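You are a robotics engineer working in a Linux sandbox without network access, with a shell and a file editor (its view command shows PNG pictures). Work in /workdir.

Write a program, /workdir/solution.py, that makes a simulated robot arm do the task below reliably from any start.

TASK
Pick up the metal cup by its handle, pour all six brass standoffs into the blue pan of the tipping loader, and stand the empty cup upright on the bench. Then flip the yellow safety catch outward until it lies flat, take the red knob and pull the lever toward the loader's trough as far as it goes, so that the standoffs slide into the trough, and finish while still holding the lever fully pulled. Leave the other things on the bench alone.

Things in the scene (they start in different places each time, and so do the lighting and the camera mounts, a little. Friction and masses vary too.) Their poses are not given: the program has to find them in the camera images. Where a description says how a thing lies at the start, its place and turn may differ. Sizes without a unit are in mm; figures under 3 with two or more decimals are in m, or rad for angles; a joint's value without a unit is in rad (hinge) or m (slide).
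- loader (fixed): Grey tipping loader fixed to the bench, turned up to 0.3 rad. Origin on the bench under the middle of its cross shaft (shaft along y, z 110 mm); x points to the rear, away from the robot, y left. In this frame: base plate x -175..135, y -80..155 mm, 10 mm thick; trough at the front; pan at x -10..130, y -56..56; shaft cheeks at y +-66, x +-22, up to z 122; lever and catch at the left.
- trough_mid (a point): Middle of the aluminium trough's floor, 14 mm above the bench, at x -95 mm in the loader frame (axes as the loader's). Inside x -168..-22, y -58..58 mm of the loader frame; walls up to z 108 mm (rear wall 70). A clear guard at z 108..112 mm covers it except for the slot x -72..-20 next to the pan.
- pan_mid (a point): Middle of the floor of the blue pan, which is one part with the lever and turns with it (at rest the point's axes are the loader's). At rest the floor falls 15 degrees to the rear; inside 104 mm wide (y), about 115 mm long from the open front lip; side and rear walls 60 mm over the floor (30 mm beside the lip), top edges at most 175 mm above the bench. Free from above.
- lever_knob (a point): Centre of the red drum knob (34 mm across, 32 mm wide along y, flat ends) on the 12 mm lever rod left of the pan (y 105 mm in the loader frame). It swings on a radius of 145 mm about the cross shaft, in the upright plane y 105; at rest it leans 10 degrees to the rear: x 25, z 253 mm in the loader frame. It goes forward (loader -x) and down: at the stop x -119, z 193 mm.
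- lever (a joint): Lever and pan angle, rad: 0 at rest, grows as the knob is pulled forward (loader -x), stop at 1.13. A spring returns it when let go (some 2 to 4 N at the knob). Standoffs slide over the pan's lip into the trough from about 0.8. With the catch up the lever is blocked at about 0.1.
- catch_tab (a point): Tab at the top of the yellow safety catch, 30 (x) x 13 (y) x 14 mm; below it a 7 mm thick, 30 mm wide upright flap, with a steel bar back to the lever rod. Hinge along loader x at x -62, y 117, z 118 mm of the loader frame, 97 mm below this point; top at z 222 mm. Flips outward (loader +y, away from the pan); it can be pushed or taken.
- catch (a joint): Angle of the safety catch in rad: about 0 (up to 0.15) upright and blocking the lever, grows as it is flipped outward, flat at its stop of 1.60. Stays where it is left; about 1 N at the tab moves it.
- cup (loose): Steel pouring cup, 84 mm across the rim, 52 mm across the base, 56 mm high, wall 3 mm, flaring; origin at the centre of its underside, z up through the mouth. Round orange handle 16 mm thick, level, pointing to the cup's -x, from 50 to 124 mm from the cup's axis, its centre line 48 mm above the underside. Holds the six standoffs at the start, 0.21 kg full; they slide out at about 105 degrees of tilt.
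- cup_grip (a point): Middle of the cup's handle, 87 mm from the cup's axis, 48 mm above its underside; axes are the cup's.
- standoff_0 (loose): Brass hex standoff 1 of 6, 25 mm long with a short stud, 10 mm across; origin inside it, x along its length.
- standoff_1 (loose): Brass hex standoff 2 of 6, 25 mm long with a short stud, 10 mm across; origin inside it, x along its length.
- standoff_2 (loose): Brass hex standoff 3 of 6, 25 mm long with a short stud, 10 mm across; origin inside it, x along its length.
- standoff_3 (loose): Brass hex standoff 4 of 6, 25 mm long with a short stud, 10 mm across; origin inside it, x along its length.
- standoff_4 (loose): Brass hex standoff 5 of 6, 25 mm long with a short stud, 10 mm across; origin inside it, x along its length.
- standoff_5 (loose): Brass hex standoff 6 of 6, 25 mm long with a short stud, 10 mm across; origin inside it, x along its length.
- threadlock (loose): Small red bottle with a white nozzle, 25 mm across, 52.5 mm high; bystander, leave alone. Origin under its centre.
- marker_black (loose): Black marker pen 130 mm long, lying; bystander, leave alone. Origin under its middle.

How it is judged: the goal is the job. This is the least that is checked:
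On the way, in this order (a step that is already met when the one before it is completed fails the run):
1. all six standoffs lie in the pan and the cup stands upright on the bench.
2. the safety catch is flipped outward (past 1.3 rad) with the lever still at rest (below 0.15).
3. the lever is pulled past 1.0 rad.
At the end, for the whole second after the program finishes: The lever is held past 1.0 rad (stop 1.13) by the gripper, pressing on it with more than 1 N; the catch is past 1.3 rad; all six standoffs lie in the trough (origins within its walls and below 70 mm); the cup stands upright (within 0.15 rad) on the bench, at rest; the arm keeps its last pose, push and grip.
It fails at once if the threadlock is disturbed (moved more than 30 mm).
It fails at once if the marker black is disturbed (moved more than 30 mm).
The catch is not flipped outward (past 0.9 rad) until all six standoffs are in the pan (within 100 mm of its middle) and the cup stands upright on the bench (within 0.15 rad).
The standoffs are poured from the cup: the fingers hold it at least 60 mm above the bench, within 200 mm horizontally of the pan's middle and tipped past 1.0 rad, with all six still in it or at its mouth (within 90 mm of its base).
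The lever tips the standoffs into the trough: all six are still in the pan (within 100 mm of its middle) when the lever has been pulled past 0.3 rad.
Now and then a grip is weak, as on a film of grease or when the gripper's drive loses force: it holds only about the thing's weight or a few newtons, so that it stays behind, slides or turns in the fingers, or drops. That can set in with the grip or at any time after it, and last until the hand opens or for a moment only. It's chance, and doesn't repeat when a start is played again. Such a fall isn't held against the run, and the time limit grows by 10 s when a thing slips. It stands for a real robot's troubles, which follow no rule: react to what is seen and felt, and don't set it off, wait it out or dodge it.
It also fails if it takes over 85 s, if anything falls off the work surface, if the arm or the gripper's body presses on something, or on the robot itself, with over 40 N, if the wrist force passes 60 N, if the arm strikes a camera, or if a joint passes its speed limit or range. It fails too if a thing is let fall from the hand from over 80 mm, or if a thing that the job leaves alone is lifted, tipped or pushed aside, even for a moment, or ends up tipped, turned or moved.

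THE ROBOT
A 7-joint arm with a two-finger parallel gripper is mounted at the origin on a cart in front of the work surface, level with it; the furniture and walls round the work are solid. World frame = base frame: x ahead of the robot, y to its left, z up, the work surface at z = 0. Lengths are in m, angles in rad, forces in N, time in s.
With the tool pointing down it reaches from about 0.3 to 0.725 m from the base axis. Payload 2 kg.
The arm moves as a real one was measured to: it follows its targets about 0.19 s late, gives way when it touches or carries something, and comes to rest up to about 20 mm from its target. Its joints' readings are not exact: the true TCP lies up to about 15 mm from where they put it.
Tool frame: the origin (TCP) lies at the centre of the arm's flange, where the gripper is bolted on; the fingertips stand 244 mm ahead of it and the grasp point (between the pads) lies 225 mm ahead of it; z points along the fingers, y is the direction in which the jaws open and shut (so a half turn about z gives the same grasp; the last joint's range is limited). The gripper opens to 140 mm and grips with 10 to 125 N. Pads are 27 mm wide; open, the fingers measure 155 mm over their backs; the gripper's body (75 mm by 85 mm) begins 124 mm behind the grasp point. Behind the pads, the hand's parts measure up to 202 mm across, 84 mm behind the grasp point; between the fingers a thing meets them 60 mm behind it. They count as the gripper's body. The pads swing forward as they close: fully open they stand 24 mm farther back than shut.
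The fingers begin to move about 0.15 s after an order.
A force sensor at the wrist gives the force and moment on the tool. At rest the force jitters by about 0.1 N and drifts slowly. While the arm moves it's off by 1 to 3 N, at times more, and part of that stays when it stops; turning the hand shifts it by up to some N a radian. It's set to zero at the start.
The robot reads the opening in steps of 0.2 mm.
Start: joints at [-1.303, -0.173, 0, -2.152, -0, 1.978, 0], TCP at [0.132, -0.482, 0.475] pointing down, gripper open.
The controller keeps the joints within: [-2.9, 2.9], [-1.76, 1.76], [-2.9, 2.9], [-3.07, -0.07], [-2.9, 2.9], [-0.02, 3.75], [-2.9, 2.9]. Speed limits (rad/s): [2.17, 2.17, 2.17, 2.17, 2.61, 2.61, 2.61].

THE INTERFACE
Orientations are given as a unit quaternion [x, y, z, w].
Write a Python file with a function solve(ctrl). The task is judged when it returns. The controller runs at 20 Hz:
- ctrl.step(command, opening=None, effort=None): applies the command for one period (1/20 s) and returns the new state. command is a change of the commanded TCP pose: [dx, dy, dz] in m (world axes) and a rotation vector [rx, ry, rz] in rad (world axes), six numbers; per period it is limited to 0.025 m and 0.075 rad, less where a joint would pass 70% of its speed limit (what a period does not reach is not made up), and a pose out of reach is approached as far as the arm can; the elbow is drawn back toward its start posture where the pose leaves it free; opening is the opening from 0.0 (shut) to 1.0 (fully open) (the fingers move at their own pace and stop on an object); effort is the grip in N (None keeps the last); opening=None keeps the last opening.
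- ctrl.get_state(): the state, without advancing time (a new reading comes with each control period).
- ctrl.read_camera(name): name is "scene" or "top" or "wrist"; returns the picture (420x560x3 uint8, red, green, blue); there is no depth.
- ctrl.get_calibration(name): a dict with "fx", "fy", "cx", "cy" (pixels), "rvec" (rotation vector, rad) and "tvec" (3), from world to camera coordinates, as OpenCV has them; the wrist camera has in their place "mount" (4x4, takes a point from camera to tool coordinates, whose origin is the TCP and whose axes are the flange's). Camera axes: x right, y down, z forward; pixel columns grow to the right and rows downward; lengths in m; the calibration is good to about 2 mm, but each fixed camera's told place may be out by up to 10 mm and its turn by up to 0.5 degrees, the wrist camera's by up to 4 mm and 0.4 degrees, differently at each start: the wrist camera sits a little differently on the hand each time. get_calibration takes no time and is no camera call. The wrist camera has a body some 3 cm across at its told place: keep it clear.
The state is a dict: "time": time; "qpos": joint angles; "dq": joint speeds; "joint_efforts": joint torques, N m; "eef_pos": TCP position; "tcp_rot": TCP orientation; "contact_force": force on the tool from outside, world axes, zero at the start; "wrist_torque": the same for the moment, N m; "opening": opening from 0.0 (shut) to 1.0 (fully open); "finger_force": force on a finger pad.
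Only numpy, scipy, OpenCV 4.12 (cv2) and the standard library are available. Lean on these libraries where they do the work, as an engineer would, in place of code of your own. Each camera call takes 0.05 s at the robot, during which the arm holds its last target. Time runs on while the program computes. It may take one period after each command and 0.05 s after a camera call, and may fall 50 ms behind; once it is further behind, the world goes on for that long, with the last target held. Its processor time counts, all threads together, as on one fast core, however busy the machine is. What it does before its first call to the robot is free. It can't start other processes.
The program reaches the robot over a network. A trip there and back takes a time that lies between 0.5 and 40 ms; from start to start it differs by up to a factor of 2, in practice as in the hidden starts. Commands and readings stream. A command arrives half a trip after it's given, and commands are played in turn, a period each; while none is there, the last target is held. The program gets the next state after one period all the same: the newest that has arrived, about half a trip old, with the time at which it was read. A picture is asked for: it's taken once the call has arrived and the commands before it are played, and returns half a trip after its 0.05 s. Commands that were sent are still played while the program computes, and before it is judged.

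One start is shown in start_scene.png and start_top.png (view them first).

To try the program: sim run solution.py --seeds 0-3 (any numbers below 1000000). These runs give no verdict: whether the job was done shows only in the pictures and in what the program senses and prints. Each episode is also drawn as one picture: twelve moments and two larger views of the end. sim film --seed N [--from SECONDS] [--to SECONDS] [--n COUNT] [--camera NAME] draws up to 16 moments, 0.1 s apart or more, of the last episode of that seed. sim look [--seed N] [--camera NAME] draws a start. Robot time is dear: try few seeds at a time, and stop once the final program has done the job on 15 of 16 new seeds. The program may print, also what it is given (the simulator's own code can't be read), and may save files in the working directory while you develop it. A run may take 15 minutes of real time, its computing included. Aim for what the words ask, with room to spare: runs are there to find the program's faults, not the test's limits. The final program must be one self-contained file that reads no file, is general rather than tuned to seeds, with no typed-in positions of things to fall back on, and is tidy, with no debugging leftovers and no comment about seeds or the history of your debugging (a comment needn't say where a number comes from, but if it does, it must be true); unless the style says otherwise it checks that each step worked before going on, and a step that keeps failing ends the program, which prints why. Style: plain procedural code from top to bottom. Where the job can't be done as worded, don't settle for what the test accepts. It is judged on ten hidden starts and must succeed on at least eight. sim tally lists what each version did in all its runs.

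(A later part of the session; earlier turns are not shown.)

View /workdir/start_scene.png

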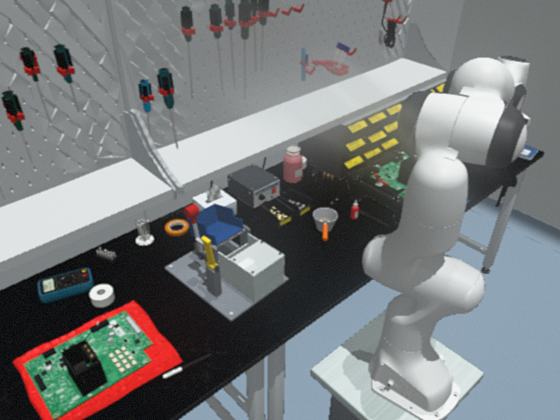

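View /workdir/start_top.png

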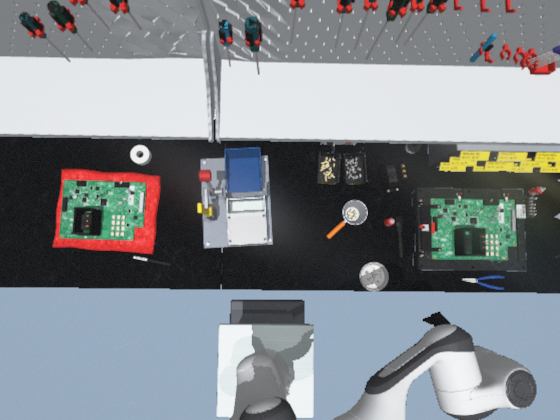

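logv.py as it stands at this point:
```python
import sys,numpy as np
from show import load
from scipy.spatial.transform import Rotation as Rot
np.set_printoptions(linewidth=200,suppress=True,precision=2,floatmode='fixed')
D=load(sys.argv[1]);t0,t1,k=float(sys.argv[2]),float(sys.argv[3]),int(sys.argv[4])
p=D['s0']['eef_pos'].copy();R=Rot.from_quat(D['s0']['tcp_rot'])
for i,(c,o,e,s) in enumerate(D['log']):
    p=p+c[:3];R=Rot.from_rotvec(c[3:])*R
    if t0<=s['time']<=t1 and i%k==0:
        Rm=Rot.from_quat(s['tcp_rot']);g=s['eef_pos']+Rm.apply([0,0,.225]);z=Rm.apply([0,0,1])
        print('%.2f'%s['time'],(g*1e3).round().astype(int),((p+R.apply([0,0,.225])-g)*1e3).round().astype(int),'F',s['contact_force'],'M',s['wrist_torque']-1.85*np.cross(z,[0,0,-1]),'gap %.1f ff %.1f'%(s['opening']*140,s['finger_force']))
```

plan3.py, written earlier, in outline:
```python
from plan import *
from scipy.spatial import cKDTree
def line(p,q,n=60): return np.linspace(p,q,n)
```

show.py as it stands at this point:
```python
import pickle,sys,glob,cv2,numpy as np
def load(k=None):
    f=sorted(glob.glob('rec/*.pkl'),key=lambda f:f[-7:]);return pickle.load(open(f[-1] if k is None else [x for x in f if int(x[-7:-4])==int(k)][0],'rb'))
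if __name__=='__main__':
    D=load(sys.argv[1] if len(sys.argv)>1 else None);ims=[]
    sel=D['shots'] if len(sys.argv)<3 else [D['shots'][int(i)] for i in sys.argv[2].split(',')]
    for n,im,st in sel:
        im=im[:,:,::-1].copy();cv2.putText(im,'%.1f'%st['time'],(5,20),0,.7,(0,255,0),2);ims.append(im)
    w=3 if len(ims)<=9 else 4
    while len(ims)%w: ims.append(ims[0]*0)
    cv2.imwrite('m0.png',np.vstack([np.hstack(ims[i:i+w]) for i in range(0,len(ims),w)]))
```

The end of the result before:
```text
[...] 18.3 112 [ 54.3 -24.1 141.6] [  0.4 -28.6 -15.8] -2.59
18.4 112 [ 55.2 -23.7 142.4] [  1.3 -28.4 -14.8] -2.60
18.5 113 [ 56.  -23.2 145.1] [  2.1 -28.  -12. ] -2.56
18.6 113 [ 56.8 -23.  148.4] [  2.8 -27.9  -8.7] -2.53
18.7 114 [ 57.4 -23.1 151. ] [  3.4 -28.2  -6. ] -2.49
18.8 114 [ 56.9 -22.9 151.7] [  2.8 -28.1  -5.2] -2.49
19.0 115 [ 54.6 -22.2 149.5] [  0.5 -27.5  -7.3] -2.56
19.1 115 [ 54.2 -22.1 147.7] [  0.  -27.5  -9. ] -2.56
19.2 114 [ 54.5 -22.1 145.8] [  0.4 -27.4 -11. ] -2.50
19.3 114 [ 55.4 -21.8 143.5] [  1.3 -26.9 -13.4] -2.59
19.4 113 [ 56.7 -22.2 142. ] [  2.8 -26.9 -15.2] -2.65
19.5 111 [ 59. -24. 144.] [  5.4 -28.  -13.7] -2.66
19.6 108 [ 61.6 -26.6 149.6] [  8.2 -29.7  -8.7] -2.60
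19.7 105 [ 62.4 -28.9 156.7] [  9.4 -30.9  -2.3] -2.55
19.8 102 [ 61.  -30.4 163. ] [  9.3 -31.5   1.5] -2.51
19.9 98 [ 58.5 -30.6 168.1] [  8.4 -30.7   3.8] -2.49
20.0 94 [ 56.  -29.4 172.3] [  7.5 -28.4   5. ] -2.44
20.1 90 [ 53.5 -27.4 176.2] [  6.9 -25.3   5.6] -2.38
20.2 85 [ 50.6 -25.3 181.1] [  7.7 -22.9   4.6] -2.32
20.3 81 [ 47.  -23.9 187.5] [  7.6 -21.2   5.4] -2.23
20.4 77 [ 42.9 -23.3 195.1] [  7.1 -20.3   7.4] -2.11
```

```bash
cd /workdir; python3 logv.py 2 18 22.6 3 | cut -c1-110; cat > plan5.py <<'E'
from plan3 import *
g=64;xp=g-24
for ly in(-.3,.3):
    print(ly);print(chk(ly,g,0,rad(65),[(65,xp-45,-22,200),(90,xp-20,-12,168),(102,xp-4,-8,154),(122,xp,0,148)]))
print(chk(.3,g,0,rad(58),[(65,xp-45,-22,200),(90,xp-20,-12,168),(102,xp-4,-8,154),(122,xp,0,148)]))
print(chk(.3,g,0,rad(58),[(65,xp-45,-22,200),(90,xp-20,-12,168),(102,xp-4,-8,154),(122,xp,0,148)],rad(7),rad(11)))
E
python3 plan5.py
```

```text
18.14 [588 151 279] [-1 -3  3] F [-0.59 -2.22 -1.47] M [-0.76  0.15  0.06] gap 12.8 ff 77.9
18.29 [588 149 275] [ 2 -6  2] F [-0.95 -1.65 -1.91] M [-0.75  0.16  0.06] gap 12.8 ff 77.9
18.44 [589 143 269] [ 6 -7  5] F [-0.07 -2.36 -2.16] M [-0.85  0.15  0.04] gap 12.8 ff 77.9
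18.59 [590 138 262] [10 -6  8] F [-0.11 -2.38 -2.78] M [-0.92  0.19  0.08] gap 12.8 ff 77.9
18.74 [592 133 257] [14 -7  9] F [-0.64 -2.79 -2.59] M [-0.96  0.20  0.09] gap 12.8 ff 77.9
18.89 [597 127 253] [13 -7  9] F [-0.78 -2.21 -2.30] M [-0.93  0.17  0.04] gap 12.8 ff 77.9
19.04 [602 121 248] [11 -6 11] F [-0.67 -2.83 -2.97] M [-1.00  0.17  0.04] gap 12.8 ff 78.0
19.19 [606 116 242] [10 -6 14] F [-0.82 -2.76 -3.04] M [-1.03  0.17  0.06] gap 12.8 ff 78.0
19.34 [608 112 238] [ 8 -8 16] F [-0.32 -3.05 -3.77] M [-1.04  0.19  0.03] gap 12.8 ff 78.0
19.49 [610 109 235] [ 7 -9 18] F [-0.48 -2.67 -3.61] M [-1.06  0.21  0.01] gap 12.8 ff 78.0
19.64 [612 105 234] [ 6 -9 18] F [-0.18 -2.47 -3.48] M [-0.93  0.18  0.03] gap 12.5 ff 79.8
19.79 [613 101 233] [ 5 -9 16] F [-0.12 -2.82 -2.77] M [-0.76  0.14  0.03] gap 12.5 ff 80.5
19.94 [613  98 231] [ 4 -8 15] F [-0.10 -3.60 -3.33] M [-0.73  0.13  0.04] gap 12.5 ff 80.5
20.09 [614  96 229] [ 3 -7 17] F [-0.93 -3.45 -3.45] M [-0.77  0.12  0.06] gap 12.5 ff 80.5
20.24 [615  94 228] [ 1 -6 18] F [-0.79 -3.06 -3.86] M [-0.77  0.12  0.05] gap 12.5 ff 80.5
20.39 [617  93 229] [-3 -5 16] F [-0.40 -3.26 -3.47] M [-0.76  0.13  0.03] gap 12.5 ff 80.5
20.54 [618  92 232] [-6 -4 11] F [-0.27 -3.22 -3.17] M [-0.71  0.14  0.04] gap 12.5 ff 80.5
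20.69 [617  91 234] [-7 -2  5] F [-0.38 -3.79 -3.32] M [-0.67  0.12  0.03] gap 12.5 ff 80.5
20.91 [614  91 232] [-3 -1  6] F [-0.65 -3.57 -2.82] M [-0.70  0.12  0.07] gap 12.5 ff 80.5
21.06 [612  91 231] [-1  0  7] F [-0.45 -3.54 -3.32] M [-0.71  0.13  0.05] gap 12.5 ff 80.5
21.21 [613  92 230] [-1  2 10] F [-0.25 -3.65 -3.00] M [-0.66  0.13  0.04] gap 12.5 ff 80.5
21.36 [615  94 228] [-5  5 16] F [-0.12 -2.70 -3.59] M [-0.80  0.13  0.07] gap 12.5 ff 80.5
21.51 [618  95 231] [-11   9  18] F [-0.53 -3.46 -4.40] M [-0.84  0.12 -0.01] gap 12.5 ff 80.4
21.66 [618  98 239] [-16  14  14] F [-0.13 -4.13 -3.43] M [-0.78  0.12  0.00] gap 12.5 ff 80.4
21.81 [616 103 247] [-17  16   8] F [ 0.11 -3.21 -2.84] M [-0.78  0.10  0.03] gap 12.5 ff 80.4
21.96 [611 112 252] [-17  15   7] F [-0.13 -3.66 -2.25] M [-0.77  0.11  0.03] gap 12.5 ff 80.4
22.11 [607 122 256] [-18  12  10] F [-0.10 -2.44 -2.79] M [-0.81  0.09  0.06] gap 12.5 ff 80.4
22.26 [601 132 261] [-17   8  10] F [-0.28 -2.62 -1.54] M [-0.78  0.09  0.04] gap 12.5 ff 80.4
22.41 [595 140 268] [-15   5   8] F [ 0.02 -2.57 -1.26] M [-0.72  0.09  0.04] gap 12.5 ff 80.4
22.56 [589 146 274] [-11   1   4] F [-0.11 -3.40 -1.50] M [-0.68  0.09  0.06] gap 12.5 ff 80.4
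-0.3
[[ 65.   45.9  40.6  76.   33.9 125.6  99.1 126.1 127.9]
 [ 70.   42.9  38.7  73.8  29.4 119.1 101.9 122.8 122.5]
 [ 75.   40.2  37.9  71.8  25.5 112.4 102.6 119.2 117.1]
 [ 80.   38.   38.5  69.9  22.3 105.4 101.3 115.2 111. ]
 [ 85.   33.3  40.1  68.2  20.   97.6 100.8 111.   98.8]
 [ 90.   28.3  42.7  64.2  19.   87.5 101.4 102.2  86.9]
 [ 95.   23.2  46.4  61.8  18.   76.9 102.4  90.9  74.7]
 [100.   18.8  51.2  60.2  18.7  66.3 104.7  80.1  64.5]
 [105.   18.2  55.5  59.5  20.8  59.1 108.3  71.7  60.4]
 [110.   19.7  58.9  58.8  22.1  54.2 112.5  64.6  58.8]
 [115.   21.4  60.7  58.1  20.5  49.  116.9  57.4  58.1]
 [120.   22.8  62.5  57.3  19.3  43.7 121.4  50.5  58.5]]
0.3
[[ 65.   35.5  33.5  76.1  21.1 104.8  61.1 125.3 114.9]
 [ 70.   31.2  34.4  73.8  18.  100.3  60.6 121.6 110.7]
 [ 75.   27.1  35.8  71.8  15.5  95.6  60.8 117.8 106.5]
 [ 80.   23.3  37.7  69.9  13.9  90.9  61.9 113.9 102. ]
 [ 85.   20.   40.1  68.4  13.1  86.1  63.7 110.   92. ]
 [ 90.   17.   42.9  64.2  13.5  81.2  66.2  96.7  80.6]
 [ 95.   15.   46.2  61.8  14.   76.2  68.6  82.9  68.9]
 [100.   13.8  50.   59.8  16.   71.3  71.5  68.9  59.4]
 [105.   15.2  53.1  58.7  19.1  69.8  76.1  57.2  56.4]
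 [110.   17.9  55.5  57.7  20.5  66.2  81.6  47.   56. ]
 [115.   20.1  57.9  56.6  19.5  62.   84.3  36.5  56.5]
 [120.   22.3  60.2  55.6  19.1  58.3  86.9  25.9  58. ]]
[[ 65.   35.5  33.5  76.1  21.1 109.2  57.  130.7 110.1]
 [ 70.   31.2  34.4  73.8  18.1 105.1  57.1 127.5 105.9]
 [ 75.   27.1  35.8  71.8  15.6 100.9  58.  124.1 101.1]
 [ 80.   23.3  37.7  69.9  13.8  96.5  59.7 120.6  94.6]
 [ 85.   20.   40.1  68.4  13.   92.   62.1 116.9  83.9]
 [ 90.   17.   42.9  64.2  13.5  87.5  65.1 107.3  71.4]
 [ 95.   14.9  46.2  61.8  14.   82.8  67.9  93.6  58.4]
 [100.   13.9  50.   59.8  16.   78.2  71.7  79.7  47.4]
 [105.   15.2  53.1  58.7  19.   75.2  77.1  68.   43.8]
 [110.   17.9  55.5  57.7  20.5  70.1  83.2  57.7  43.4]
 [115.   20.1  57.9  56.6  19.5  65.3  89.4  47.2  43.6]
 [120.   22.3  60.2  55.6  19.1  60.7  95.5  36.6  43.4]]
[[ 65.   35.5  33.5  76.1  21.1 108.3  56.5 129.6 110.1]
 [ 70.   31.2  34.4  73.8  18.1 104.5  56.7 126.7 104.3]
 [ 75.   27.1  35.8  71.8  15.6 100.5  57.7 123.5  95.7]
 [ 80.   23.3  37.7  69.9  13.8  96.3  59.5 119.5  83.7]
 [ 85.   20.   40.1  68.4  13.   92.   62.  106.   71.8]
 [ 90.   17.   42.9  64.2  13.5  87.6  65.3  92.1  60.9]
 [ 95.   14.9  46.2  61.8  14.   83.1  69.1  78.6  50.8]
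 [100.   13.9  50.   59.8  16.   75.7  73.2  64.9  44.4]
 [105.   15.2  53.1  58.7  19.   69.   78.8  53.5  41.8]
 [110.   17.9  55.5  57.7  20.5  64.6  84.9  43.6  42.1]
 [115.   20.1  57.9  56.6  19.5  60.3  90.8  33.5  41.8]
 [120.   22.3  60.2  55.6  19.1  56.4  94.5  23.2  41.4]]
```

```bash
cd /workdir; cat > solution.py <<'E'
"""Pour the standoffs into the loader's pan, stand the cup down, open the catch, pull the lever.

Poses are 4x4 matrices in the base frame. The "hand" pose has the tool's axes and its origin at
the grasp point. Things are found by fitting the outlines of their coloured parts to the pictures:
roughly in the top camera, then closely in the wrist camera.
"""
import cv2
import numpy as np
from scipy.optimize import least_squares
from scipy.spatial.transform import Rotation

ATTEMPTS = 4

# Robot
PERIOD = 0.05
LAG_STEPS = 5                 # periods by which the arm trails its target
GRASP_DEPTH = 0.225           # flange to grasp point
TIP_DEPTH = 0.019             # grasp point to fingertips
WRIST_DEPTH = 0.332           # last wrist bend to grasp point
STROKE = 0.140
SPEED, TURN_SPEED = 0.22, 0.7
JOINT_SPEED = 1.1             # well below the speed at which the controller cuts commands short
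# Twist in degrees, length and offset of each link (modified Denavit-Hartenberg).
LINKS = [(0, 0, 0.333), (-90, 0, 0), (90, 0, 0.316), (90, 0.0825, 0),
         (-90, -0.0825, 0.384), (90, 0, 0), (90, 0.088, 0)]

# Cup
BASE_RADIUS, RIM_RADIUS, CUP_HEIGHT = 0.026, 0.042, 0.056
GRIP_RADIUS, HANDLE_HEIGHT = 0.080, 0.048
GRIP_PITCH, GRIP_LEAN = np.radians(12), np.radians(18)
CUP_EFFORT = 80
CARRY_HEIGHT = 0.20
POUR_SIDE = np.radians(63)    # the pouring lip lies this far to the right of the cup's x axis
# Tilt in degrees, then the lip in the loader frame: x (from the pouring point), y and z.
POUR_PATH = np.array([[65, -0.045, -0.022, 0.202], [88, -0.021, -0.011, 0.172],
                      [102, -0.004, -0.006, 0.157], [122, 0.0, 0.003, 0.151]])
START_TILT, SIGHTING_TILT, FULL_TILT = POUR_PATH[[0, 1, -1], 0]
STANDOFF_AREA = 250           # mm^2 that one standoff covers when it lies

# Loader
SHAFT_HEIGHT, LEVER_LENGTH, LEVER_Y = 0.110, 0.145, 0.105
LEVER_LEAN, LEVER_STOP = np.radians(10), 1.13
CATCH_HINGE, CATCH_STOP = (-0.062, 0.117, 0.118), 1.60
SHELF_HEIGHT = 0.273          # top of the shelf that overhangs the back of the bench

HSV_RANGES = {
    "blue": [((102, 120, 45), (120, 255, 255))],
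    "red": [((0, 120, 50), (4, 255, 255)), ((172, 120, 50), (180, 255, 255))],
    "yellow": [((21, 130, 60), (34, 255, 255))],
    "orange": [((7, 140, 80), (21, 255, 255)), ((22, 140, 248), (32, 255, 255))],  # yellow if overexposed
    "brass": [((14, 35, 70), (34, 170, 255))],
}
ANGLES = np.linspace(0, 2 * np.pi, 24, endpoint=False)
CIRCLE = np.c_[np.cos(ANGLES), np.sin(ANGLES)]


# ---------------------------------------------------------------- geometry

def shift(x=0.0, y=0.0, z=0.0):
    pose = np.eye(4)
    pose[:3, 3] = x, y, z
    return pose


def turn(x=0.0, y=0.0, z=0.0):
    """Pose turned by the rotation vector (x, y, z)."""
    pose = np.eye(4)
    pose[:3, :3] = cv2.Rodrigues(np.array([x, y, z], float))[0]
    return pose


def raised(pose, height):
    return shift(z=height) @ pose


def placed(pose, position):
    """The pose's axes at another position."""
    return shift(*(position - pose[:3, 3])) @ pose


def difference(start, end):
    """Offset and rotation vector, in world axes, that lead from one pose to another."""
    rotation = Rotation.from_matrix(end[:3, :3] @ start[:3, :3].T)
    return np.r_[end[:3, 3] - start[:3, 3], rotation.as_rotvec()]


def apply(pose, points):
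    return np.asarray(points) @ pose[:3, :3].T + pose[:3, 3]


def pointing_down(pitch):
    """Tool axes with the jaws along y and the fingers pitched from straight down toward +x."""
    return turn(y=-pitch) @ turn(x=np.pi)


def ring(radius, axis, centre):
    return np.insert(radius * CIRCLE, axis, 0.0, axis=1) + centre


def grid(xs, ys, zs):
    return np.stack(np.meshgrid(xs, ys, zs, indexing="ij"), axis=-1).reshape(-1, 3)


def lever_pose(angle):
    """Takes a point of the lever or pan at rest to where it is at this angle (loader frame)."""
    return shift(z=SHAFT_HEIGHT) @ turn(y=-angle) @ shift(z=-SHAFT_HEIGHT)


KNOB_CENTRE = apply(lever_pose(-LEVER_LEAN), (0, LEVER_Y, SHAFT_HEIGHT + LEVER_LENGTH))

# Points whose convex hull is a part's outline: pan and knob in the loader frame with the lever at
# rest, the catch about its hinge, handle and bowl in the cup's frame.
PAN = np.array([(x, y, z) for y in (-0.056, 0.056) for x, z in
                ((-0.006, 0.120), (0.113, 0.089), (0.128, 0.150), (0.043, 0.172), (-0.001, 0.151))])
KNOB = np.vstack([ring(0.017, 1, KNOB_CENTRE - (0, 0.016, 0)), ring(0.017, 1, KNOB_CENTRE + (0, 0.016, 0)),
                  ring(0.0065, 2, (0.019, LEVER_Y, 0.219))])
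CATCH = np.vstack([grid((-0.014, 0.014), (-0.006, 0.006), (0.090, 0.103)),
                   ring(0.010, 0, (-0.015, 0, 0)), ring(0.010, 0, (0.015, 0, 0))])
HANDLE = np.vstack([ring(0.008, 0, (x, 0, HANDLE_HEIGHT)) for x in (-0.124, -0.050)])
MOUTH = ring(RIM_RADIUS - 0.004, 2, (0, 0, CUP_HEIGHT))


# ---------------------------------------------------------------- vision

def take_view(arm, name):
    """A picture in HSV together with the pose and the intrinsics of its camera."""
    picture = arm["ctrl"].read_camera(name)
    calibration = arm["ctrl"].get_calibration(name)
    if name == "wrist":
        arm["state"] = arm["ctrl"].get_state()
        pose = hand_pose(arm) @ shift(z=-GRASP_DEPTH) @ calibration["mount"]
    else:
        pose = np.linalg.inv(shift(*calibration["tvec"]) @ turn(*calibration["rvec"]))
    return {"hsv": cv2.cvtColor(picture, cv2.COLOR_RGB2HSV), "pose": pose,
            "focal": np.array([calibration["fx"], calibration["fy"]]),
            "centre": np.array([calibration["cx"], calibration["cy"]])}


def project(view, points):
    local = (points - view["pose"][:3, 3]) @ view["pose"][:3, :3]
    return local[:, :2] / np.maximum(local[:, 2:], 0.01) * view["focal"] + view["centre"]


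def back_project(view, pixels, height):
    """Where the pixels' rays meet the level plane at this height."""
    rays = np.c_[(pixels - view["centre"]) / view["focal"], np.ones(len(pixels))]
    rays = rays @ view["pose"][:3, :3].T
    origin = view["pose"][:3, 3]
    return origin + rays * (height - origin[2]) / rays[:, 2:]


def pixel_size(view, points):
    return np.linalg.norm(points.mean(axis=0) - view["pose"][:3, 3]) / view["focal"][0]


def colour_mask(view, colour):
    return sum(cv2.inRange(view["hsv"], low, high) for low, high in HSV_RANGES[colour])


def hull_mask(view, points, margin=0.0):
    """Mask of the points' projected hull, grown by a margin in metres."""
    pixels = project(view, points)[:, None] + CIRCLE * margin / pixel_size(view, points)
    mask = np.zeros(view["hsv"].shape[:2], np.uint8)
    cv2.fillConvexPoly(mask, cv2.convexHull(np.round(pixels.reshape(-1, 2)).astype(np.int32)), 255)
    return mask


def colour_area(view, colour, points):
    """Area in mm^2 that has the colour within the points' hull."""
    count = cv2.countNonZero(colour_mask(view, colour) & hull_mask(view, points))
    return count * (1000 * pixel_size(view, points)) ** 2


def blobs(mask, least_area):
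    """Pixel coordinates of the mask's blobs, largest first."""
    _, labels, stats, _ = cv2.connectedComponentsWithStats(mask)
    areas = stats[1:, cv2.CC_STAT_AREA]
    return [cv2.findNonZero((labels == i + 1).view(np.uint8))[:, 0].astype(float)
            for i in np.argsort(-areas) if areas[i] >= least_area]


def extents(pixels):
    """How far the pixels reach in each direction of CIRCLE: a description of their outline."""
    return (pixels @ CIRCLE.T).max(axis=0)


def seen_outline(view, colour, points, margin):
    """Extents of the sizeable blob of this colour that is nearest to the points, or None."""
    expected = hull_mask(view, points)
    found = blobs(colour_mask(view, colour) & hull_mask(view, points, margin), cv2.countNonZero(expected) / 8)
    if not found:
        return None
    middle = project(view, points).mean(axis=0)
    return extents(min(found, key=lambda pixels: np.linalg.norm(pixels.mean(axis=0) - middle))) + 0.3


def fit_outlines(view, parts, spread, margins):
    """Fit offsets, starting at zero, so that parts(offsets), a list of (colour, points), match the view.

    Each pass looks for the colours within a margin of the last estimate; `spread` says how large the
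    offsets are likely to be. Returns them and the median misfit in pixels, infinite if a part is unseen.
    """
    offsets = np.zeros(len(spread))
    for margin in margins:
        outlines = [seen_outline(view, colour, points, margin) for colour, points in parts(offsets)]
        if any(outline is None for outline in outlines):
            return offsets, np.inf

        def misfit(trial):
            errors = [extents(project(view, points)) - outline
                      for (_, points), outline in zip(parts(trial), outlines)]
            return np.concatenate(errors + [trial / spread])

        result = least_squares(misfit, offsets, loss="soft_l1", x_scale=spread, ftol=1e-3, max_nfev=25)
        offsets = result.x
    return offsets, np.median(np.abs(result.fun[:-len(spread)]))


def catch_points(loader, catch):
    return apply(loader @ shift(*CATCH_HINGE) @ turn(x=-catch), CATCH)


def fit_loader(view, loader, catch, margins, slack):
    """Refine the loader's pose and the catch's angle; also returns the misfit.

    `slack` is the freedom in height (m) and tilt (rad) that takes up errors of the camera's own pose.
    """
    def parts(p):
        pose = loader @ shift(*p[:3]) @ shift(z=0.18) @ turn(*p[3:6]) @ shift(z=-0.18)
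        return [("blue", apply(pose, PAN)), ("red", apply(pose, KNOB)),
                ("yellow", catch_points(pose, catch + p[6]))]

    p, misfit = fit_outlines(view, parts, (0.05, 0.05, slack, slack, slack, 0.3, 0.2), margins)
    return loader @ shift(*p[:3]) @ turn(z=p[5]), catch + p[6], misfit


def find_loader(top):
    """The loader's pose from the top view, starting from the largest blue thing within reach."""
    for pixels in blobs(colour_mask(top, "blue"), 300):
        x, y, _ = back_project(top, pixels, 0.13).mean(axis=0)
        if x > 0.25 and np.hypot(x, y) < 0.85:
            loader, _, misfit = fit_loader(top, shift(x - 0.055, y), 0.0, (0.06, 0.02, 0.006), 0.0005)
            if misfit < 1.5:
                return loader
    raise RuntimeError("the loader is not to be seen")


def shelf_gap(top, loader):
    """Distance along world x from the loader's origin to the front edge of the white shelf."""
    gaps = np.arange(0.0, 0.28, 0.001)
    points = grid(gaps, np.linspace(-0.3, 0.3, 31), [SHELF_HEIGHT]) + (*loader[:2, 3], 0)
    pixels = project(top, points).astype(np.float32).reshape(len(gaps), -1, 2)
    brightness = np.median(cv2.remap(top["hsv"][:, :, 2], pixels, None, cv2.INTER_LINEAR), axis=1)
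    return gaps[np.flatnonzero(brightness < 0.75 * brightness[-1]).max(initial=0)]


def mouth_brightness(view, cup):
    return np.percentile(view["hsv"][:, :, 2][hull_mask(view, apply(cup, MOUTH)) > 0], 15)


def find_cup(top):
    """The cup's pose from the top view: an orange bar with a bright bowl, or brass, at one end."""
    for pixels in blobs(colour_mask(top, "orange"), 40):
        points = back_project(top, pixels, HANDLE_HEIGHT)[:, :2]
        middle = points.mean(axis=0)
        variances, axes = np.linalg.eigh(np.cov(points.T))
        if np.hypot(*middle) < 0.75 and 0.05 < np.sqrt(12 * variances[1]) < 0.10:
            cups = [shift(*middle) @ turn(z=np.arctan2(y, x)) @ shift(x=-HANDLE[:, 0].mean())
                    for x, y in (axes[:, 1], -axes[:, 1])]
            return max(cups, key=lambda cup: mouth_brightness(top, cup)
                       + colour_area(top, "brass", apply(cup, MOUTH)))
    raise RuntimeError("the cup is not to be seen")


def handle_outline(arm):
    """Outline of the held handle in the wrist picture, or None."""
    view = take_view(arm, "wrist")
    across_pads = grid((-0.05, 0.04), (-0.005, 0.005), [0.0])
    return seen_outline(view, "orange", apply(hand_pose(arm), across_pads), 0.008)


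# ---------------------------------------------------------------- motion

def hand_pose(arm):
    pose = shift(*arm["state"]["eef_pos"])
    pose[:3, :3] = Rotation.from_quat(arm["state"]["tcp_rot"]).as_matrix()
    return pose @ shift(z=GRASP_DEPTH)


def target(arm):
    return arm["targets"][-1]


def finger_gap(arm):
    return arm["state"]["opening"] * STROKE


def force(arm):
    return np.array(arm["state"]["contact_force"])


def set_fingers(arm, opening, effort=None):
    arm["opening"] = opening
    arm["effort"] = effort or arm["effort"]


def step(arm, hand, servo):
    """Command a hand pose for one period. With `servo`, slow motion trims out the arm's offset."""
    targets = arm["targets"]
    targets.append(hand)
    if servo:
        speed = np.linalg.norm(hand[:3, 3] - targets[-2 - LAG_STEPS][:3, 3]) / (PERIOD * (LAG_STEPS + 1))
        error = (targets[-1 - LAG_STEPS][:3, 3] - hand_pose(arm)[:3, 3]) / (1 + (speed / 0.08) ** 2)
        arm["drift"] = np.clip(arm["drift"] + 0.13 * error, -0.03, 0.03)
        arm["trim"] = arm["drift"] + 0.5 * error
    tcp = shift(*arm["trim"]) @ hand @ shift(z=-GRASP_DEPTH)
    arm["state"] = arm["ctrl"].step(difference(arm["tcp"], tcp), arm["opening"] / STROKE, arm["effort"])
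    arm["tcp"] = tcp


def pace(arm, hand):
    """The share of the way to this pose that fits into one period at JOINT_SPEED."""
    frame, columns = np.eye(4), []
    for (twist, length, offset), angle in zip(LINKS, arm["state"]["qpos"]):
        frame = frame @ turn(x=np.radians(twist)) @ shift(length, 0, offset) @ turn(z=angle)
        columns.append(np.r_[np.cross(frame[:3, 2], hand_pose(arm)[:3, 3] - frame[:3, 3]), frame[:3, 2]])
    speeds = np.linalg.pinv(np.transpose(columns)) @ difference(target(arm), hand) / PERIOD
    return max(0.25, JOINT_SPEED / max(np.abs(speeds).max(), JOINT_SPEED))


def follow(arm, path, first, last, seconds, servo=True, until=None):
    """Run smoothly from path(first) to path(last). Returns True if `until` cut it short."""
    def eased(u):
        return path(first + (last - first) * u * u * (3 - 2 * u))

    progress = 0.0
    while progress < 1 - 1e-6:
        stride = min(PERIOD / seconds, 1 - progress)
        progress += stride * pace(arm, eased(progress + stride))
        step(arm, eased(progress), servo)
        if until and until():
            return True
    return False


def move(arm, goal, speed=SPEED, servo=True, until=None):
    start = target(arm)
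    offset, rotation = np.split(difference(start, goal), 2)
    flange_offset = (goal - start) @ (0, 0, -GRASP_DEPTH, 1)
    seconds = max(np.linalg.norm(offset) / speed, np.linalg.norm(flange_offset) / SPEED,
                  np.linalg.norm(rotation) / TURN_SPEED, 0.4)
    return follow(arm, lambda u: placed(turn(*(u * rotation)) @ start, start[:3, 3] + u * offset),
                  0, 1, seconds, servo, until)


def hold(arm, seconds, servo=False, until=None):
    for _ in range(round(seconds / PERIOD)):
        step(arm, target(arm), servo)
        if until and until():
            return True
    return False


def settle(arm, tolerance=0.002):
    """Wait until the hand is on its target."""
    def error():
        return np.linalg.norm(hand_pose(arm)[:3, 3] - target(arm)[:3, 3])

    hold(arm, 0.3, True)
    if not hold(arm, 1.2, True, lambda: error() < tolerance) and error() > 0.015:
        raise RuntimeError(f"the hand stays {1000 * error():.0f} mm from where it should be")


def rest(arm):
    """Wait until the arm stands still."""
    hold(arm, 0.3)
    hold(arm, 0.6, until=lambda: np.abs(arm["state"]["dq"]).max() < 0.02)


def look_at(arm, spot, distance, opening):
    """A wrist picture centred on the spot's origin, with the hand turned as the spot's axes are."""
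    mount = arm["ctrl"].get_calibration("wrist")["mount"]
    goal = spot @ shift(*-apply(shift(z=-GRASP_DEPTH) @ mount, (0, 0, distance)))
    climb = goal[2, 3] - target(arm)[2, 3]
    if climb > 0.06:
        move(arm, raised(target(arm), climb - 0.04))
    set_fingers(arm, opening)
    if climb < -0.06:
        move(arm, raised(goal, -climb - 0.04))
    move(arm, goal)
    rest(arm)
    return take_view(arm, "wrist")


# ---------------------------------------------------------------- the cup

def inspect_cup(arm, cup):
    """Look at the cup from above. Returns its pose and whether there is brass in it."""
    view = look_at(arm, cup @ shift(-0.025, 0, HANDLE_HEIGHT) @ pointing_down(0), 0.35, 0.12)

    def moved(p):
        return cup @ shift(*p[:3]) @ turn(z=p[3])

    p, misfit = fit_outlines(view, lambda p: [("orange", apply(moved(p), HANDLE))],
                             (0.05, 0.05, 0.008, 0.5), (0.07, 0.03, 0.008))
    cup = moved(p)
    print("cup", cup[:3, 3].round(4), p.round(4), round(misfit, 2), mouth_brightness(view, cup), round(colour_area(view, "brass", apply(cup, MOUTH))))  # DEV
    if misfit > 1.5 or abs(cup[2, 3]) > 0.022 or mouth_brightness(view, cup) < 70:
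        raise RuntimeError("the cup does not stand upright on the bench")
    return cup, colour_area(view, "brass", apply(cup, MOUTH)) > STANDOFF_AREA / 6


def handle_grip(cup):
    """The hand leans away from the pouring side, so that it stays above the bench while pouring.
    It leans less where that would bring the wrist too close to the robot's base."""
    for share in (1.0, 0.8, 0.6):
        grip = (cup @ shift(-GRIP_RADIUS, 0, HANDLE_HEIGHT) @ turn(x=-share * GRIP_LEAN)
                @ pointing_down(share * GRIP_PITCH))
        if np.hypot(*apply(grip, (0, 0, -WRIST_DEPTH))[:2]) > 0.34:
            break
    return grip


def grip_fails(arm):
    return finger_gap(arm) < 0.006 or arm["state"]["finger_force"] < arm["effort"] / 2


def cup_slipped(arm, held):
    """Whether the grip has given way or the handle no longer lies as it did when it was taken."""
    outline = handle_outline(arm)
    if outline is not None and held["outline"] is not None: print("slip px", np.abs(outline - held["outline"]).max())  # DEV
    return grip_fails(arm) or outline is None or np.abs(outline - held["outline"]).max() > 8


def take_cup(arm, cup):
    """Grip the handle and try a short lift. Returns how the cup is held, or None if it slips."""
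    grip = handle_grip(cup)
    set_fingers(arm, 0.050, CUP_EFFORT)
    move(arm, grip @ shift(z=-0.045))
    move(arm, grip, 0.06)
    settle(arm)
    set_fingers(arm, 0.0)
    hold(arm, 0.7)
    outline, hand = handle_outline(arm), hand_pose(arm)
    print("grip", finger_gap(arm), arm["state"]["finger_force"])  # DEV
    # Closing has drawn the handle to the middle of the jaws.
    aside = apply(np.linalg.inv(hand), grip[:3, 3])[1]
    held = {"grip": hand, "outline": outline, "cup_to_hand": np.linalg.inv(cup) @ hand @ shift(y=aside)}
    if outline is not None and not grip_fails(arm):
        move(arm, raised(grip, 0.03), servo=False, until=lambda: grip_fails(arm))
        hold(arm, 0.35)
        if not cup_slipped(arm, held):
            return held
        move(arm, grip, 0.05)
        hold(arm, 0.3)
    release_cup(arm)
    return None


def release_cup(arm):
    set_fingers(arm, 0.050)
    hold(arm, 0.6)
    move(arm, target(arm) @ shift(z=-0.045))


def pouring_pose(spot, tilt):
    """The cup, tipped to the robot's right by `tilt` degrees, with its lip on POUR_PATH."""
    lip = [np.interp(tilt, POUR_PATH[:, 0], POUR_PATH[:, i]) for i in (1, 2, 3)]
    return (shift(*apply(spot, lip)) @ turn(z=-np.pi / 2) @ turn(y=np.radians(tilt))
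            @ shift(-RIM_RADIUS, 0, -CUP_HEIGHT) @ turn(z=POUR_SIDE))


def reading_error(arm, loader, catch):
    """The joints' readings err differently in each posture: how far the loader now seems to be off."""
    view = take_view(arm, "wrist")
    offset, misfit = fit_outlines(view, lambda p: [("yellow", catch_points(loader, catch) + p)],
                                  (0.01, 0.005, 0.01), (0.025, 0.008))
    print("sight", offset.round(4), round(misfit, 2))  # DEV
    return offset if misfit < 1 and np.linalg.norm(offset) < 0.03 else np.zeros(3)


def pour(arm, held, loader, catch, shelf):
    """Tip the cup over the pan and bring it back over its place. Turns back early if it slips."""
    spot = loader @ shift(x=min(0.060, shelf - 0.024))
    carrying = raised(held["grip"], CARRY_HEIGHT)
    error = np.zeros(3)

    def failing():
        return grip_fails(arm)

    def tipped(tilt):
        return shift(*error) @ pouring_pose(spot, tilt) @ held["cup_to_hand"]

    if move(arm, carrying, until=failing):
        return
    slipped = move(arm, tipped(START_TILT), until=failing)
    if not slipped and not cup_slipped(arm, held):
        follow(arm, tipped, START_TILT, SIGHTING_TILT, 1.0)
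        hold(arm, 0.4, True)
        tilt = SIGHTING_TILT
        error = reading_error(arm, loader, catch)
        if not cup_slipped(arm, held):
            move(arm, tipped(tilt))
            follow(arm, tipped, SIGHTING_TILT, FULL_TILT, 1.9)
            hold(arm, 0.6, True)
            reading_error(arm, loader, catch)  # DEV
            tilt = FULL_TILT
        follow(arm, tipped, tilt, START_TILT, (tilt - START_TILT) / 30)
    move(arm, carrying)


def stand_cup(arm, held):
    """Put the cup back on its place. Returns False if it has fallen out of the hand."""
    grip = held["grip"]
    if finger_gap(arm) < 0.006:
        return False
    if target(arm)[2, 3] > 0.17:
        move(arm, raised(grip, 0.12))
    if cup_slipped(arm, held):
        # The cup may hang from its handle: with a light grip, roll it upright about its far base edge.
        print("The cup has slipped in the fingers.")
        cup = grip @ np.linalg.inv(held["cup_to_hand"]) @ shift(x=-0.02)
        edge = cup @ shift(BASE_RADIUS, 0, -0.004)

        def rolling(angle):
            return placed(grip, apply(edge @ turn(y=angle), (-BASE_RADIUS - GRIP_RADIUS, 0, HANDLE_HEIGHT)))

        move(arm, raised(rolling(1.15), 0.04))
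        move(arm, rolling(1.15), 0.06)
        set_fingers(arm, 0.0, 10)
        follow(arm, rolling, 1.15, 0.0, 2.2, servo=False)
        hold(arm, 0.3)
    else:
        move(arm, raised(grip, 0.02), 0.15)
        settle(arm, 0.003)
        hanging = force(arm)[2]
        move(arm, raised(grip, -0.008), 0.03, False, lambda: force(arm)[2] > hanging + 2.5)
        hold(arm, 0.2)
        print("down", (hand_pose(arm) - grip)[:3, 3].round(4), force(arm)[2] - hanging)  # DEV
    dropped = finger_gap(arm) < 0.006
    release_cup(arm)
    return not dropped


def empty_cup(arm, cup, loader, catch, shelf):
    """Pour until the cup stands empty on the bench."""
    cup, full = inspect_cup(arm, cup)
    for _ in range(ATTEMPTS):
        held = take_cup(arm, cup)
        if held is None:
            print("The grip on the handle did not hold.")
        else:
            pour(arm, held, loader, catch, shelf)
            if not stand_cup(arm, held):
                print("The cup has dropped out of the fingers.")
                inspect_loader(arm, loader)
                cup = find_cup(take_view(arm, "top"))
        cup, full = inspect_cup(arm, cup)
        if held is not None and not full:
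            return
    raise RuntimeError("the cup could not be emptied")


# ---------------------------------------------------------------- the loader

def lever_pitch(loader):
    """The hand leans back from the shelf at a far loader and stands upright at a near one."""
    return np.interp(loader[0, 3], (0.50, 0.63), (0.0, 0.5))


def inspect_loader(arm, loader):
    """Look down on the loader from above its lever. Returns its pose, the catch's angle and the view."""
    spot = loader @ shift(0.02, 0.05, 0.18) @ turn(x=-0.1) @ pointing_down(lever_pitch(loader))
    view = look_at(arm, spot, 0.41, STROKE)
    catch = max(np.linspace(0, CATCH_STOP, 9),
                key=lambda angle: colour_area(view, "yellow", catch_points(loader, angle)))
    loader, catch, misfit = fit_loader(view, loader, catch, (0.04, 0.015, 0.006), 0.01)
    print("loader", loader[:3, 3].round(4), round(catch, 2), round(misfit, 2), round(colour_area(view, "brass", apply(loader, PAN))))  # DEV
    if misfit > 2:
        raise RuntimeError("the loader does not match its model in the wrist picture")
    return loader, catch, view


def push_catch(arm, loader, catch):
    """Sweep the catch outward and down with the shut fingertips, keeping below the step of its tab."""
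    def pushing(angle):
        radius = np.interp(angle, (0, CATCH_STOP), (0.085, 0.079))
        tip = apply(shift(*CATCH_HINGE) @ turn(x=-angle), (0, -0.004, radius)) - (0, 0.0075, 0)
        return loader @ shift(*tip) @ pointing_down(lever_pitch(loader) / 4) @ shift(z=-TIP_DEPTH)

    first = catch - 0.22
    set_fingers(arm, 0.0, 40)
    move(arm, raised(pushing(first), 0.07), 0.15)
    move(arm, pushing(first), 0.08)
    settle(arm, 0.003)
    free = force(arm)

    def pressing():
        return force(arm)[2] > free[2] + 4 or np.linalg.norm(force(arm) - free) > 10

    if not follow(arm, pushing, first, CATCH_STOP + 0.08, 2.8, until=pressing):
        hold(arm, 0.4, until=pressing)
    print("catch", (force(arm) - free).round(1), apply(np.linalg.inv(loader), apply(hand_pose(arm), (0, 0, TIP_DEPTH))).round(4))  # DEV
    arm["trim"] = arm["drift"] = np.zeros(3)
    move(arm, placed(target(arm), hand_pose(arm)[:3, 3] + loader[:3, :3] @ (0, -0.003, 0.03)), 0.06, False)


def open_catch(arm, loader, catch):
    """Push until the catch lies flat. Returns the loader's pose as last seen."""
    for _ in range(ATTEMPTS):
        push_catch(arm, loader, catch)
        loader, catch, _ = inspect_loader(arm, loader)
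        if catch > CATCH_STOP - 0.12:
            return loader
    raise RuntimeError(f"the catch stays at {catch:.2f} rad")


def lever_angle(arm, loader):
    """The lever's angle, from where the wrist camera sees the knob near its stop."""
    view = take_view(arm, "wrist")
    knob = apply(lever_pose(LEVER_STOP), KNOB)
    offset, misfit = fit_outlines(view, lambda p: [("red", apply(loader, knob[:48] + p))],
                                  (0.03, 0.03, 0.03), (0.03, 0.008))
    x, _, z = apply(lever_pose(LEVER_STOP), KNOB_CENTRE) + offset
    print("knob", offset.round(4), round(misfit, 2), LEVER_LEAN - np.arctan2(x, z - SHAFT_HEIGHT), round(colour_area(view, "brass", apply(loader @ lever_pose(LEVER_STOP), PAN))))  # DEV
    return LEVER_LEAN - np.arctan2(x, z - SHAFT_HEIGHT) if misfit < 3 else 0.0


def pull_knob(arm, loader, shelf):
    """Grip the knob's flat ends, lightly enough for it to turn, and pull. True if held at the stop."""
    room = shelf - (loader[:3, :3] @ KNOB_CENTRE)[0]
    short = np.interp(room, (0.02, 0.045), (0.012, 0.0))    # keeps the fingertips off the shelf
    axes = loader @ pointing_down(lever_pitch(loader))
    onward = (loader @ turn(y=LEVER_LEAN - LEVER_STOP))[:3, :3] @ (-1, 0, 0)

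    def holding(angle):
        return placed(axes, apply(loader @ lever_pose(angle), KNOB_CENTRE)) @ shift(-short / 2, 0, -short)

    def lost():
        return finger_gap(arm) < 0.026

    set_fingers(arm, 0.060, 25)
    move(arm, holding(0) @ shift(z=-0.055), 0.15)
    move(arm, holding(0), 0.07)
    settle(arm)
    free = force(arm)
    set_fingers(arm, 0.0)
    hold(arm, 0.7)
    if grip_fails(arm) or lost():
        return False
    if follow(arm, holding, 0, LEVER_STOP, 3.0, False, lambda: lost() or np.linalg.norm(force(arm) - free) > 25):
        return False
    # The arm gives way, so its target has to lead on until the stop is felt.
    move(arm, shift(*(0.07 * onward)) @ target(arm), 0.04, False,
         lambda: lost() or (force(arm) - free) @ onward < -11)
    set_fingers(arm, 0.0, 50)
    hold(arm, 1.0, until=lost)
    print("pull", (force(arm) - free) @ onward, finger_gap(arm), arm["state"]["finger_force"])  # DEV
    at_stop = lever_angle(arm, loader) > LEVER_STOP - 0.1 and (force(arm) - free) @ onward < -7
    take_view(arm, "top")  # DEV
    return at_stop and not grip_fails(arm) and not lost()


def pull_lever(arm, loader, shelf):
    for _ in range(ATTEMPTS):
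        if pull_knob(arm, loader, shelf):
            return
        print("The knob was not held at the stop.")
        set_fingers(arm, 0.060)
        hold(arm, 0.6)
        move(arm, target(arm) @ shift(z=-0.055))
        loader, _, _ = inspect_loader(arm, loader)
    raise RuntimeError("the lever could not be held at its stop")


def solve(ctrl):
    arm = {"ctrl": ctrl, "state": ctrl.get_state(), "opening": STROKE, "effort": 40,
           "trim": np.zeros(3), "drift": np.zeros(3)}
    arm["targets"] = [hand_pose(arm)] * (LAG_STEPS + 1)
    arm["tcp"] = hand_pose(arm) @ shift(z=-GRASP_DEPTH)
    try:
        top = take_view(arm, "top")
        loader, cup = find_loader(top), find_cup(top)
        shelf = shelf_gap(top, loader)
        print("top", loader[:2, 3].round(3), np.arctan2(loader[1, 0], loader[0, 0]).round(2), shelf, cup[:2, 3].round(3), np.arctan2(cup[1, 0], cup[0, 0]).round(2))  # DEV
        loader, catch, _ = inspect_loader(arm, loader)

        empty_cup(arm, cup, loader, catch, shelf)
        loader, catch, view = inspect_loader(arm, loader)
        if colour_area(view, "brass", apply(loader, PAN)) < 3 * STANDOFF_AREA:
            raise RuntimeError("the cup is empty, but the standoffs are not all in the pan")

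        loader = open_catch(arm, loader, catch)
        pull_lever(arm, loader, shelf)
        print("Done: the lever is held at its stop.")
    except RuntimeError as reason:
        print(f"Stopped: {reason}.")
E
cat > t_top.py <<'E'
import pickle,time,numpy as np,solution as S
class C:
    def __init__(s,D): s.D=D
    def read_camera(s,n): return s.D['im'][n]
    def get_calibration(s,n): return s.D['cal'][n]
hd=lambda T:round(np.arctan2(T[1,0],T[0,0]),2)
for s in range(24):
    top=S.take_view({'ctrl':C(pickle.load(open(f'st/s{s}.pkl','rb')))},'top');t=time.time()
    try:
        L=S.find_loader(top);c=S.find_cup(top);g=S.shelf_gap(top,L)
        sc=[(int(S.mouth_brightness(top,k)),int(S.colour_area(top,'brass',S.apply(k,S.MOUTH)))) for k in (c,c@S.shift(-.174)@S.turn(z=np.pi))]
        print(s,L[:2,3].round(3),hd(L),round(S.fit_loader(top,L,.05,(.006,),.0005)[2],2),round(g+L[0,3],3),c[:2,3].round(3),hd(c),sc,round(time.time()-t,2))
    except RuntimeError as e: print(s,e)
E
python3 t_top.py
cat > mock.py <<'E'
# kinematic dry run of the real motion code with perfect vision
import numpy as np,solution as S,kin,sys
from scipy.spatial.transform import Rotation as Rot
from scipy.spatial import cKDTree
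from plan3 import PAN,LEV,TR,CUP
from show import load
np.set_printoptions(linewidth=220,suppress=True,precision=2)
CAL=load(0)['cal'];S.print=lambda *a:None
class M:
    def __init__(s): s.q=kin.Q0.copy();s.T=kin.fk(s.q)[-1];s.t=0;s.o=1;s.log=[];s.tag='';s.e=40
    def get_calibration(s,n): return CAL[n]
    def get_state(s): return dict(time=s.t,qpos=s.q,dq=np.zeros(7),eef_pos=s.T[:3,3],tcp_rot=Rot.from_matrix(s.T[:3,:3]).as_quat(),contact_force=np.zeros(3),opening=max(s.o,.22 if s.tag=='knob' else .1),finger_force=s.e)
    def step(s,c,o,e):
        p=s.T[:3,3]+c[:3];q=kin.ik(s.q,p,Rot.from_rotvec(c[3:]).as_matrix()@s.T[:3,:3],.05,2);v=abs(q-s.q).max()/.05;s.q=q;F=kin.fk(q);s.T=F[-1];s.t+=.05;s.o+=np.clip(o-s.o,-.09,.09);s.e=e
        s.log.append((s.tag,q,v,np.linalg.norm(p-s.T[:3,3]),F,s.o));return s.get_state()
def run(lx,ly,lt,cx,cy,ct):
    m=M();arm={"ctrl":m,"state":m.get_state(),"opening":.14,"effort":40,"trim":np.zeros(3),"drift":np.zeros(3)}
    arm["targets"]=[S.hand_pose(arm)]*6;arm["tcp"]=m.T.copy()
    L=S.shift(lx,ly)@S.turn(z=lt);c=S.shift(cx,cy)@S.turn(z=ct);sh=.714-lx
    st=S.step
    def step(a,h,servo): st(a,h,False)
    S.step=step;S.take_view=lambda a,n:None;S.fit_outlines=lambda v,p,s,mm:(np.zeros(len(s)),0);S.colour_area=lambda *a:0;S.mouth_brightness=lambda *a:200
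    S.handle_outline=lambda a:np.zeros(24);S.lever_angle=lambda *a:1.13
    try:
        m.tag='look';S.inspect_loader(arm,L);S.inspect_cup(arm,c);m.tag='take';h=S.take_cup(arm,c);m.tag='pour';S.pour(arm,h,L,0,sh);m.tag='take';S.stand_cup(arm,h)
        m.tag='look';S.inspect_cup(arm,c);S.inspect_loader(arm,L);m.tag='catch';S.push_catch(arm,L,0);S.inspect_loader(arm,L);m.tag='knob';S.pull_knob(arm,L,sh)
    except RuntimeError as e: print(e)
    S.step=st
    tree=cKDTree(S.apply(L,np.vstack([PAN,LEV,TR])/1e3));o=dict(look=9,take=9,pour=9,cup=9,shelf=9,z=9)
    for tag,q,v,e,F,op in m.log[::2]:
        H=F[-1]@S.shift(z=.225);w=op*.07
        P=S.apply(H,[[sx*x,s*y,z] for s in(-1,1) for sx in(-1,1) for x,y,z in((.0135,w+.008,.019-.024*op**2),(.0135,w+.012,-.03),(.019,.065+.036*op,-.084),(.037,.042,-.124))]+[[-.085,.012,-.2]])
        if tag in o:o[tag]=min(o[tag],tree.query(P)[0].min())
        if tag=='pour': o['cup']=min(o['cup'],tree.query(S.apply(H@np.linalg.inv(h['cup_to_hand']),CUP[::3]/1e3))[0].min())
        for p,r in [(F[5][:3,3],.07)]+[(S.apply(H,(0,0,z)),r) for z,r in((-.225,.05),(-.332,.06),(-.39,.05))]:
            o['shelf']=min(o['shelf'],np.hypot(max(.714-p[0],0),max(p[2]-.273,.247-p[2],0))-r);o['z']=min(o['z'],p[2]-r)
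    Q=np.array([l[1] for l in m.log]);mg=np.minimum(Q-kin.LO,kin.HI-Q)
    print(np.array([lx,ly,lt,cx,cy,ct]),'t%.0f'%m.t,'v%.2f'%max(l[2] for l in m.log),'lost%.3f'%sum(l[3] for l in m.log),'mg%.2f j%d %s'%(mg.min(),mg.min(0).argmin()+1,m.log[mg.min(1).argmin()][0]),{k:int(v*1e3) for k,v in o.items()})
for c in [(.62,.06,.09,.49,-.124,.5),(.646,.077,-.28,.544,-.122,-.43),(.48,.17,-.3,.42,-.12,-.3),(.48,-.02,.3,.56,-.17,0),(.48,-.02,-.3,.42,-.25,.5),(.65,.2,.3,.42,-.35,-1.),(.65,-.02,.3,.57,-.35,.5),(.65,.1,.3,.42,-.15,.3),(.55,0,0,.57,-.15,-1),(.55,.077,.29,.473,-.197,-.41)]: run(*c)
E
python3 mock.py
```

```text
0 [0.549 0.077] 0.29 0.56 0.718 [ 0.473 -0.197] -0.41 [(136, 378), (29, 0)] 0.03
1 [0.577 0.2  ] 0.27 0.4 0.706 [ 0.539 -0.317] -0.16 [(101, 547), (26, 0)] 0.03
2 [0.646 0.077] -0.28 0.46 0.723 [ 0.544 -0.122] -0.43 [(96, 540), (26, 0)] 0.03
3 [0.61  0.145] 0.05 0.32 0.713 [ 0.553 -0.204] -0.42 [(122, 322), (29, 0)] 0.03
4 [0.575 0.031] -0.26 0.23 0.704 [ 0.531 -0.35 ] -0.53 [(124, 159), (29, 0)] 0.03
5 [0.649 0.124] -0.05 0.47 0.711 [ 0.476 -0.249] 0.31 [(105, 92), (26, 0)] 0.03
6 [0.479 0.165] -0.07 0.42 0.712 [ 0.546 -0.286] -0.23 [(127, 129), (43, 0)] 0.03
7 [0.556 0.086] -0.13 0.27 0.714 [ 0.49  -0.335] 0.0 [(109, 352), (163, 0)] 0.03
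8 [0.625 0.106] 0.27 0.42 0.713 [ 0.516 -0.273] -0.51 [(131, 174), (27, 0)] 0.03
9 [0.643 0.097] 0.15 0.49 0.724 [ 0.5   -0.222] 0.18 [(110, 229), (27, 0)] 0.03
10 [0.562 0.147] -0.22 0.46 0.712 [ 0.524 -0.307] 0.07 [(115, 472), (42, 0)] 0.03
11 [0.502 0.098] -0.28 0.31 0.7 [ 0.422 -0.317] -1.01 [(111, 608), (25, 0)] 0.03
12 [0.536 0.041] -0.01 0.36 0.713 [ 0.549 -0.349] -0.34 [(118, 323), (26, 0)] 0.03
13 [0.631 0.159] -0.16 0.56 0.721 [ 0.565 -0.194] -0.9 [(131, 337), (35, 0)] 0.03
14 [0.619 0.113] -0.02 0.37 0.71 [ 0.53  -0.135] -0.69 [(114, 451), (27, 0)] 0.03
15 [0.525 0.107] -0.26 0.55 0.713 [ 0.507 -0.33 ] -0.44 [(114, 136), (47, 0)] 0.03
16 [0.587 0.15 ] -0.08 0.29 0.707 [ 0.424 -0.25 ] 0.13 [(114, 207), (31, 0)] 0.03
17 [0.516 0.026] -0.25 0.72 0.703 [ 0.455 -0.324] -0.84 [(100, 575), (41, 0)] 0.03
18 [0.622 0.081] -0.26 0.44 0.714 [ 0.506 -0.269] -0.11 [(126, 380), (29, 0)] 0.03
19 [0.582 0.11 ] -0.26 0.6 0.717 [ 0.516 -0.303] -0.12 [(105, 363), (30, 0)] 0.03
20 [ 0.513 -0.021] 0.02 0.38 0.709 [ 0.562 -0.31 ] 0.14 [(114, 652), (52, 0)] 0.03
21 [0.572 0.09 ] 0.07 0.49 0.724 [ 0.46  -0.292] -0.72 [(89, 377), (36, 0)] 0.03
22 [0.593 0.075] 0.09 0.25 0.711 [ 0.544 -0.155] -0.08 [(133, 69), (28, 0)] 0.03
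23 [0.62 0.06] 0.09 0.48 0.714 [ 0.49  -0.124] 0.5 [(116, 590), (28, 0)] 0.03
[ 0.62  0.06  0.09  0.49 -0.12  0.5 ] t43 v1.13 lost0.000 mg0.17 j4 take {'look': 84, 'take': 84, 'pour': 25, 'cup': 15, 'shelf': 61, 'z': 71}
[ 0.65  0.08 -0.28  0.54 -0.12 -0.43] t43 v1.15 lost0.000 mg0.52 j4 look {'look': 42, 'take': 35, 'pour': 52, 'cup': 17, 'shelf': 56, 'z': 99}
[ 0.48  0.17 -0.3   0.42 -0.12 -0.3 ] t44 v1.08 lost0.000 mg0.12 j4 take {'look': 90, 'take': 130, 'pour': 40, 'cup': 15, 'shelf': 202, 'z': 43}
[ 0.48 -0.02  0.3   0.56 -0.17  0.  ] t43 v1.20 lost0.000 mg0.15 j4 knob {'look': 17, 'take': 0, 'pour': 14, 'cup': 17, 'shelf': 178, 'z': 99}
[ 0.48 -0.02 -0.3   0.42 -0.25  0.5 ] t45 v1.15 lost0.000 mg0.20 j4 take {'look': 92, 'take': 145, 'pour': 41, 'cup': 15, 'shelf': 202, 'z': 71}
[ 0.65  0.2   0.3   0.42 -0.35 -1.  ] t48 v1.13 lost0.000 mg0.34 j4 knob {'look': 111, 'take': 283, 'pour': 30, 'cup': 15, 'shelf': 54, 'z': 99}
[ 0.65 -0.02  0.3   0.57 -0.35  0.5 ] t44 v1.14 lost0.000 mg0.14 j4 knob {'look': 109, 'take': 178, 'pour': 30, 'cup': 15, 'shelf': 54, 'z': 99}
[ 0.65  0.1   0.3   0.42 -0.15  0.3 ] t44 v1.13 lost0.000 mg0.07 j4 take {'look': 112, 'take': 159, 'pour': 19, 'cup': 15, 'shelf': 48, 'z': 43}
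[ 0.55  0.    0.    0.57 -0.15 -1.  ] t43 v1.11 lost0.000 mg0.25 j4 knob {'look': 2, 'take': 1, 'pour': 6, 'cup': 0, 'shelf': 99, 'z': 99}
[ 0.55  0.08  0.29  0.47 -0.2  -0.41] t43 v1.17 lost0.000 mg0.20 j4 knob {'look': 33, 'take': 22, 'pour': 31, 'cup': 17, 'shelf': 135, 'z': 99}
```

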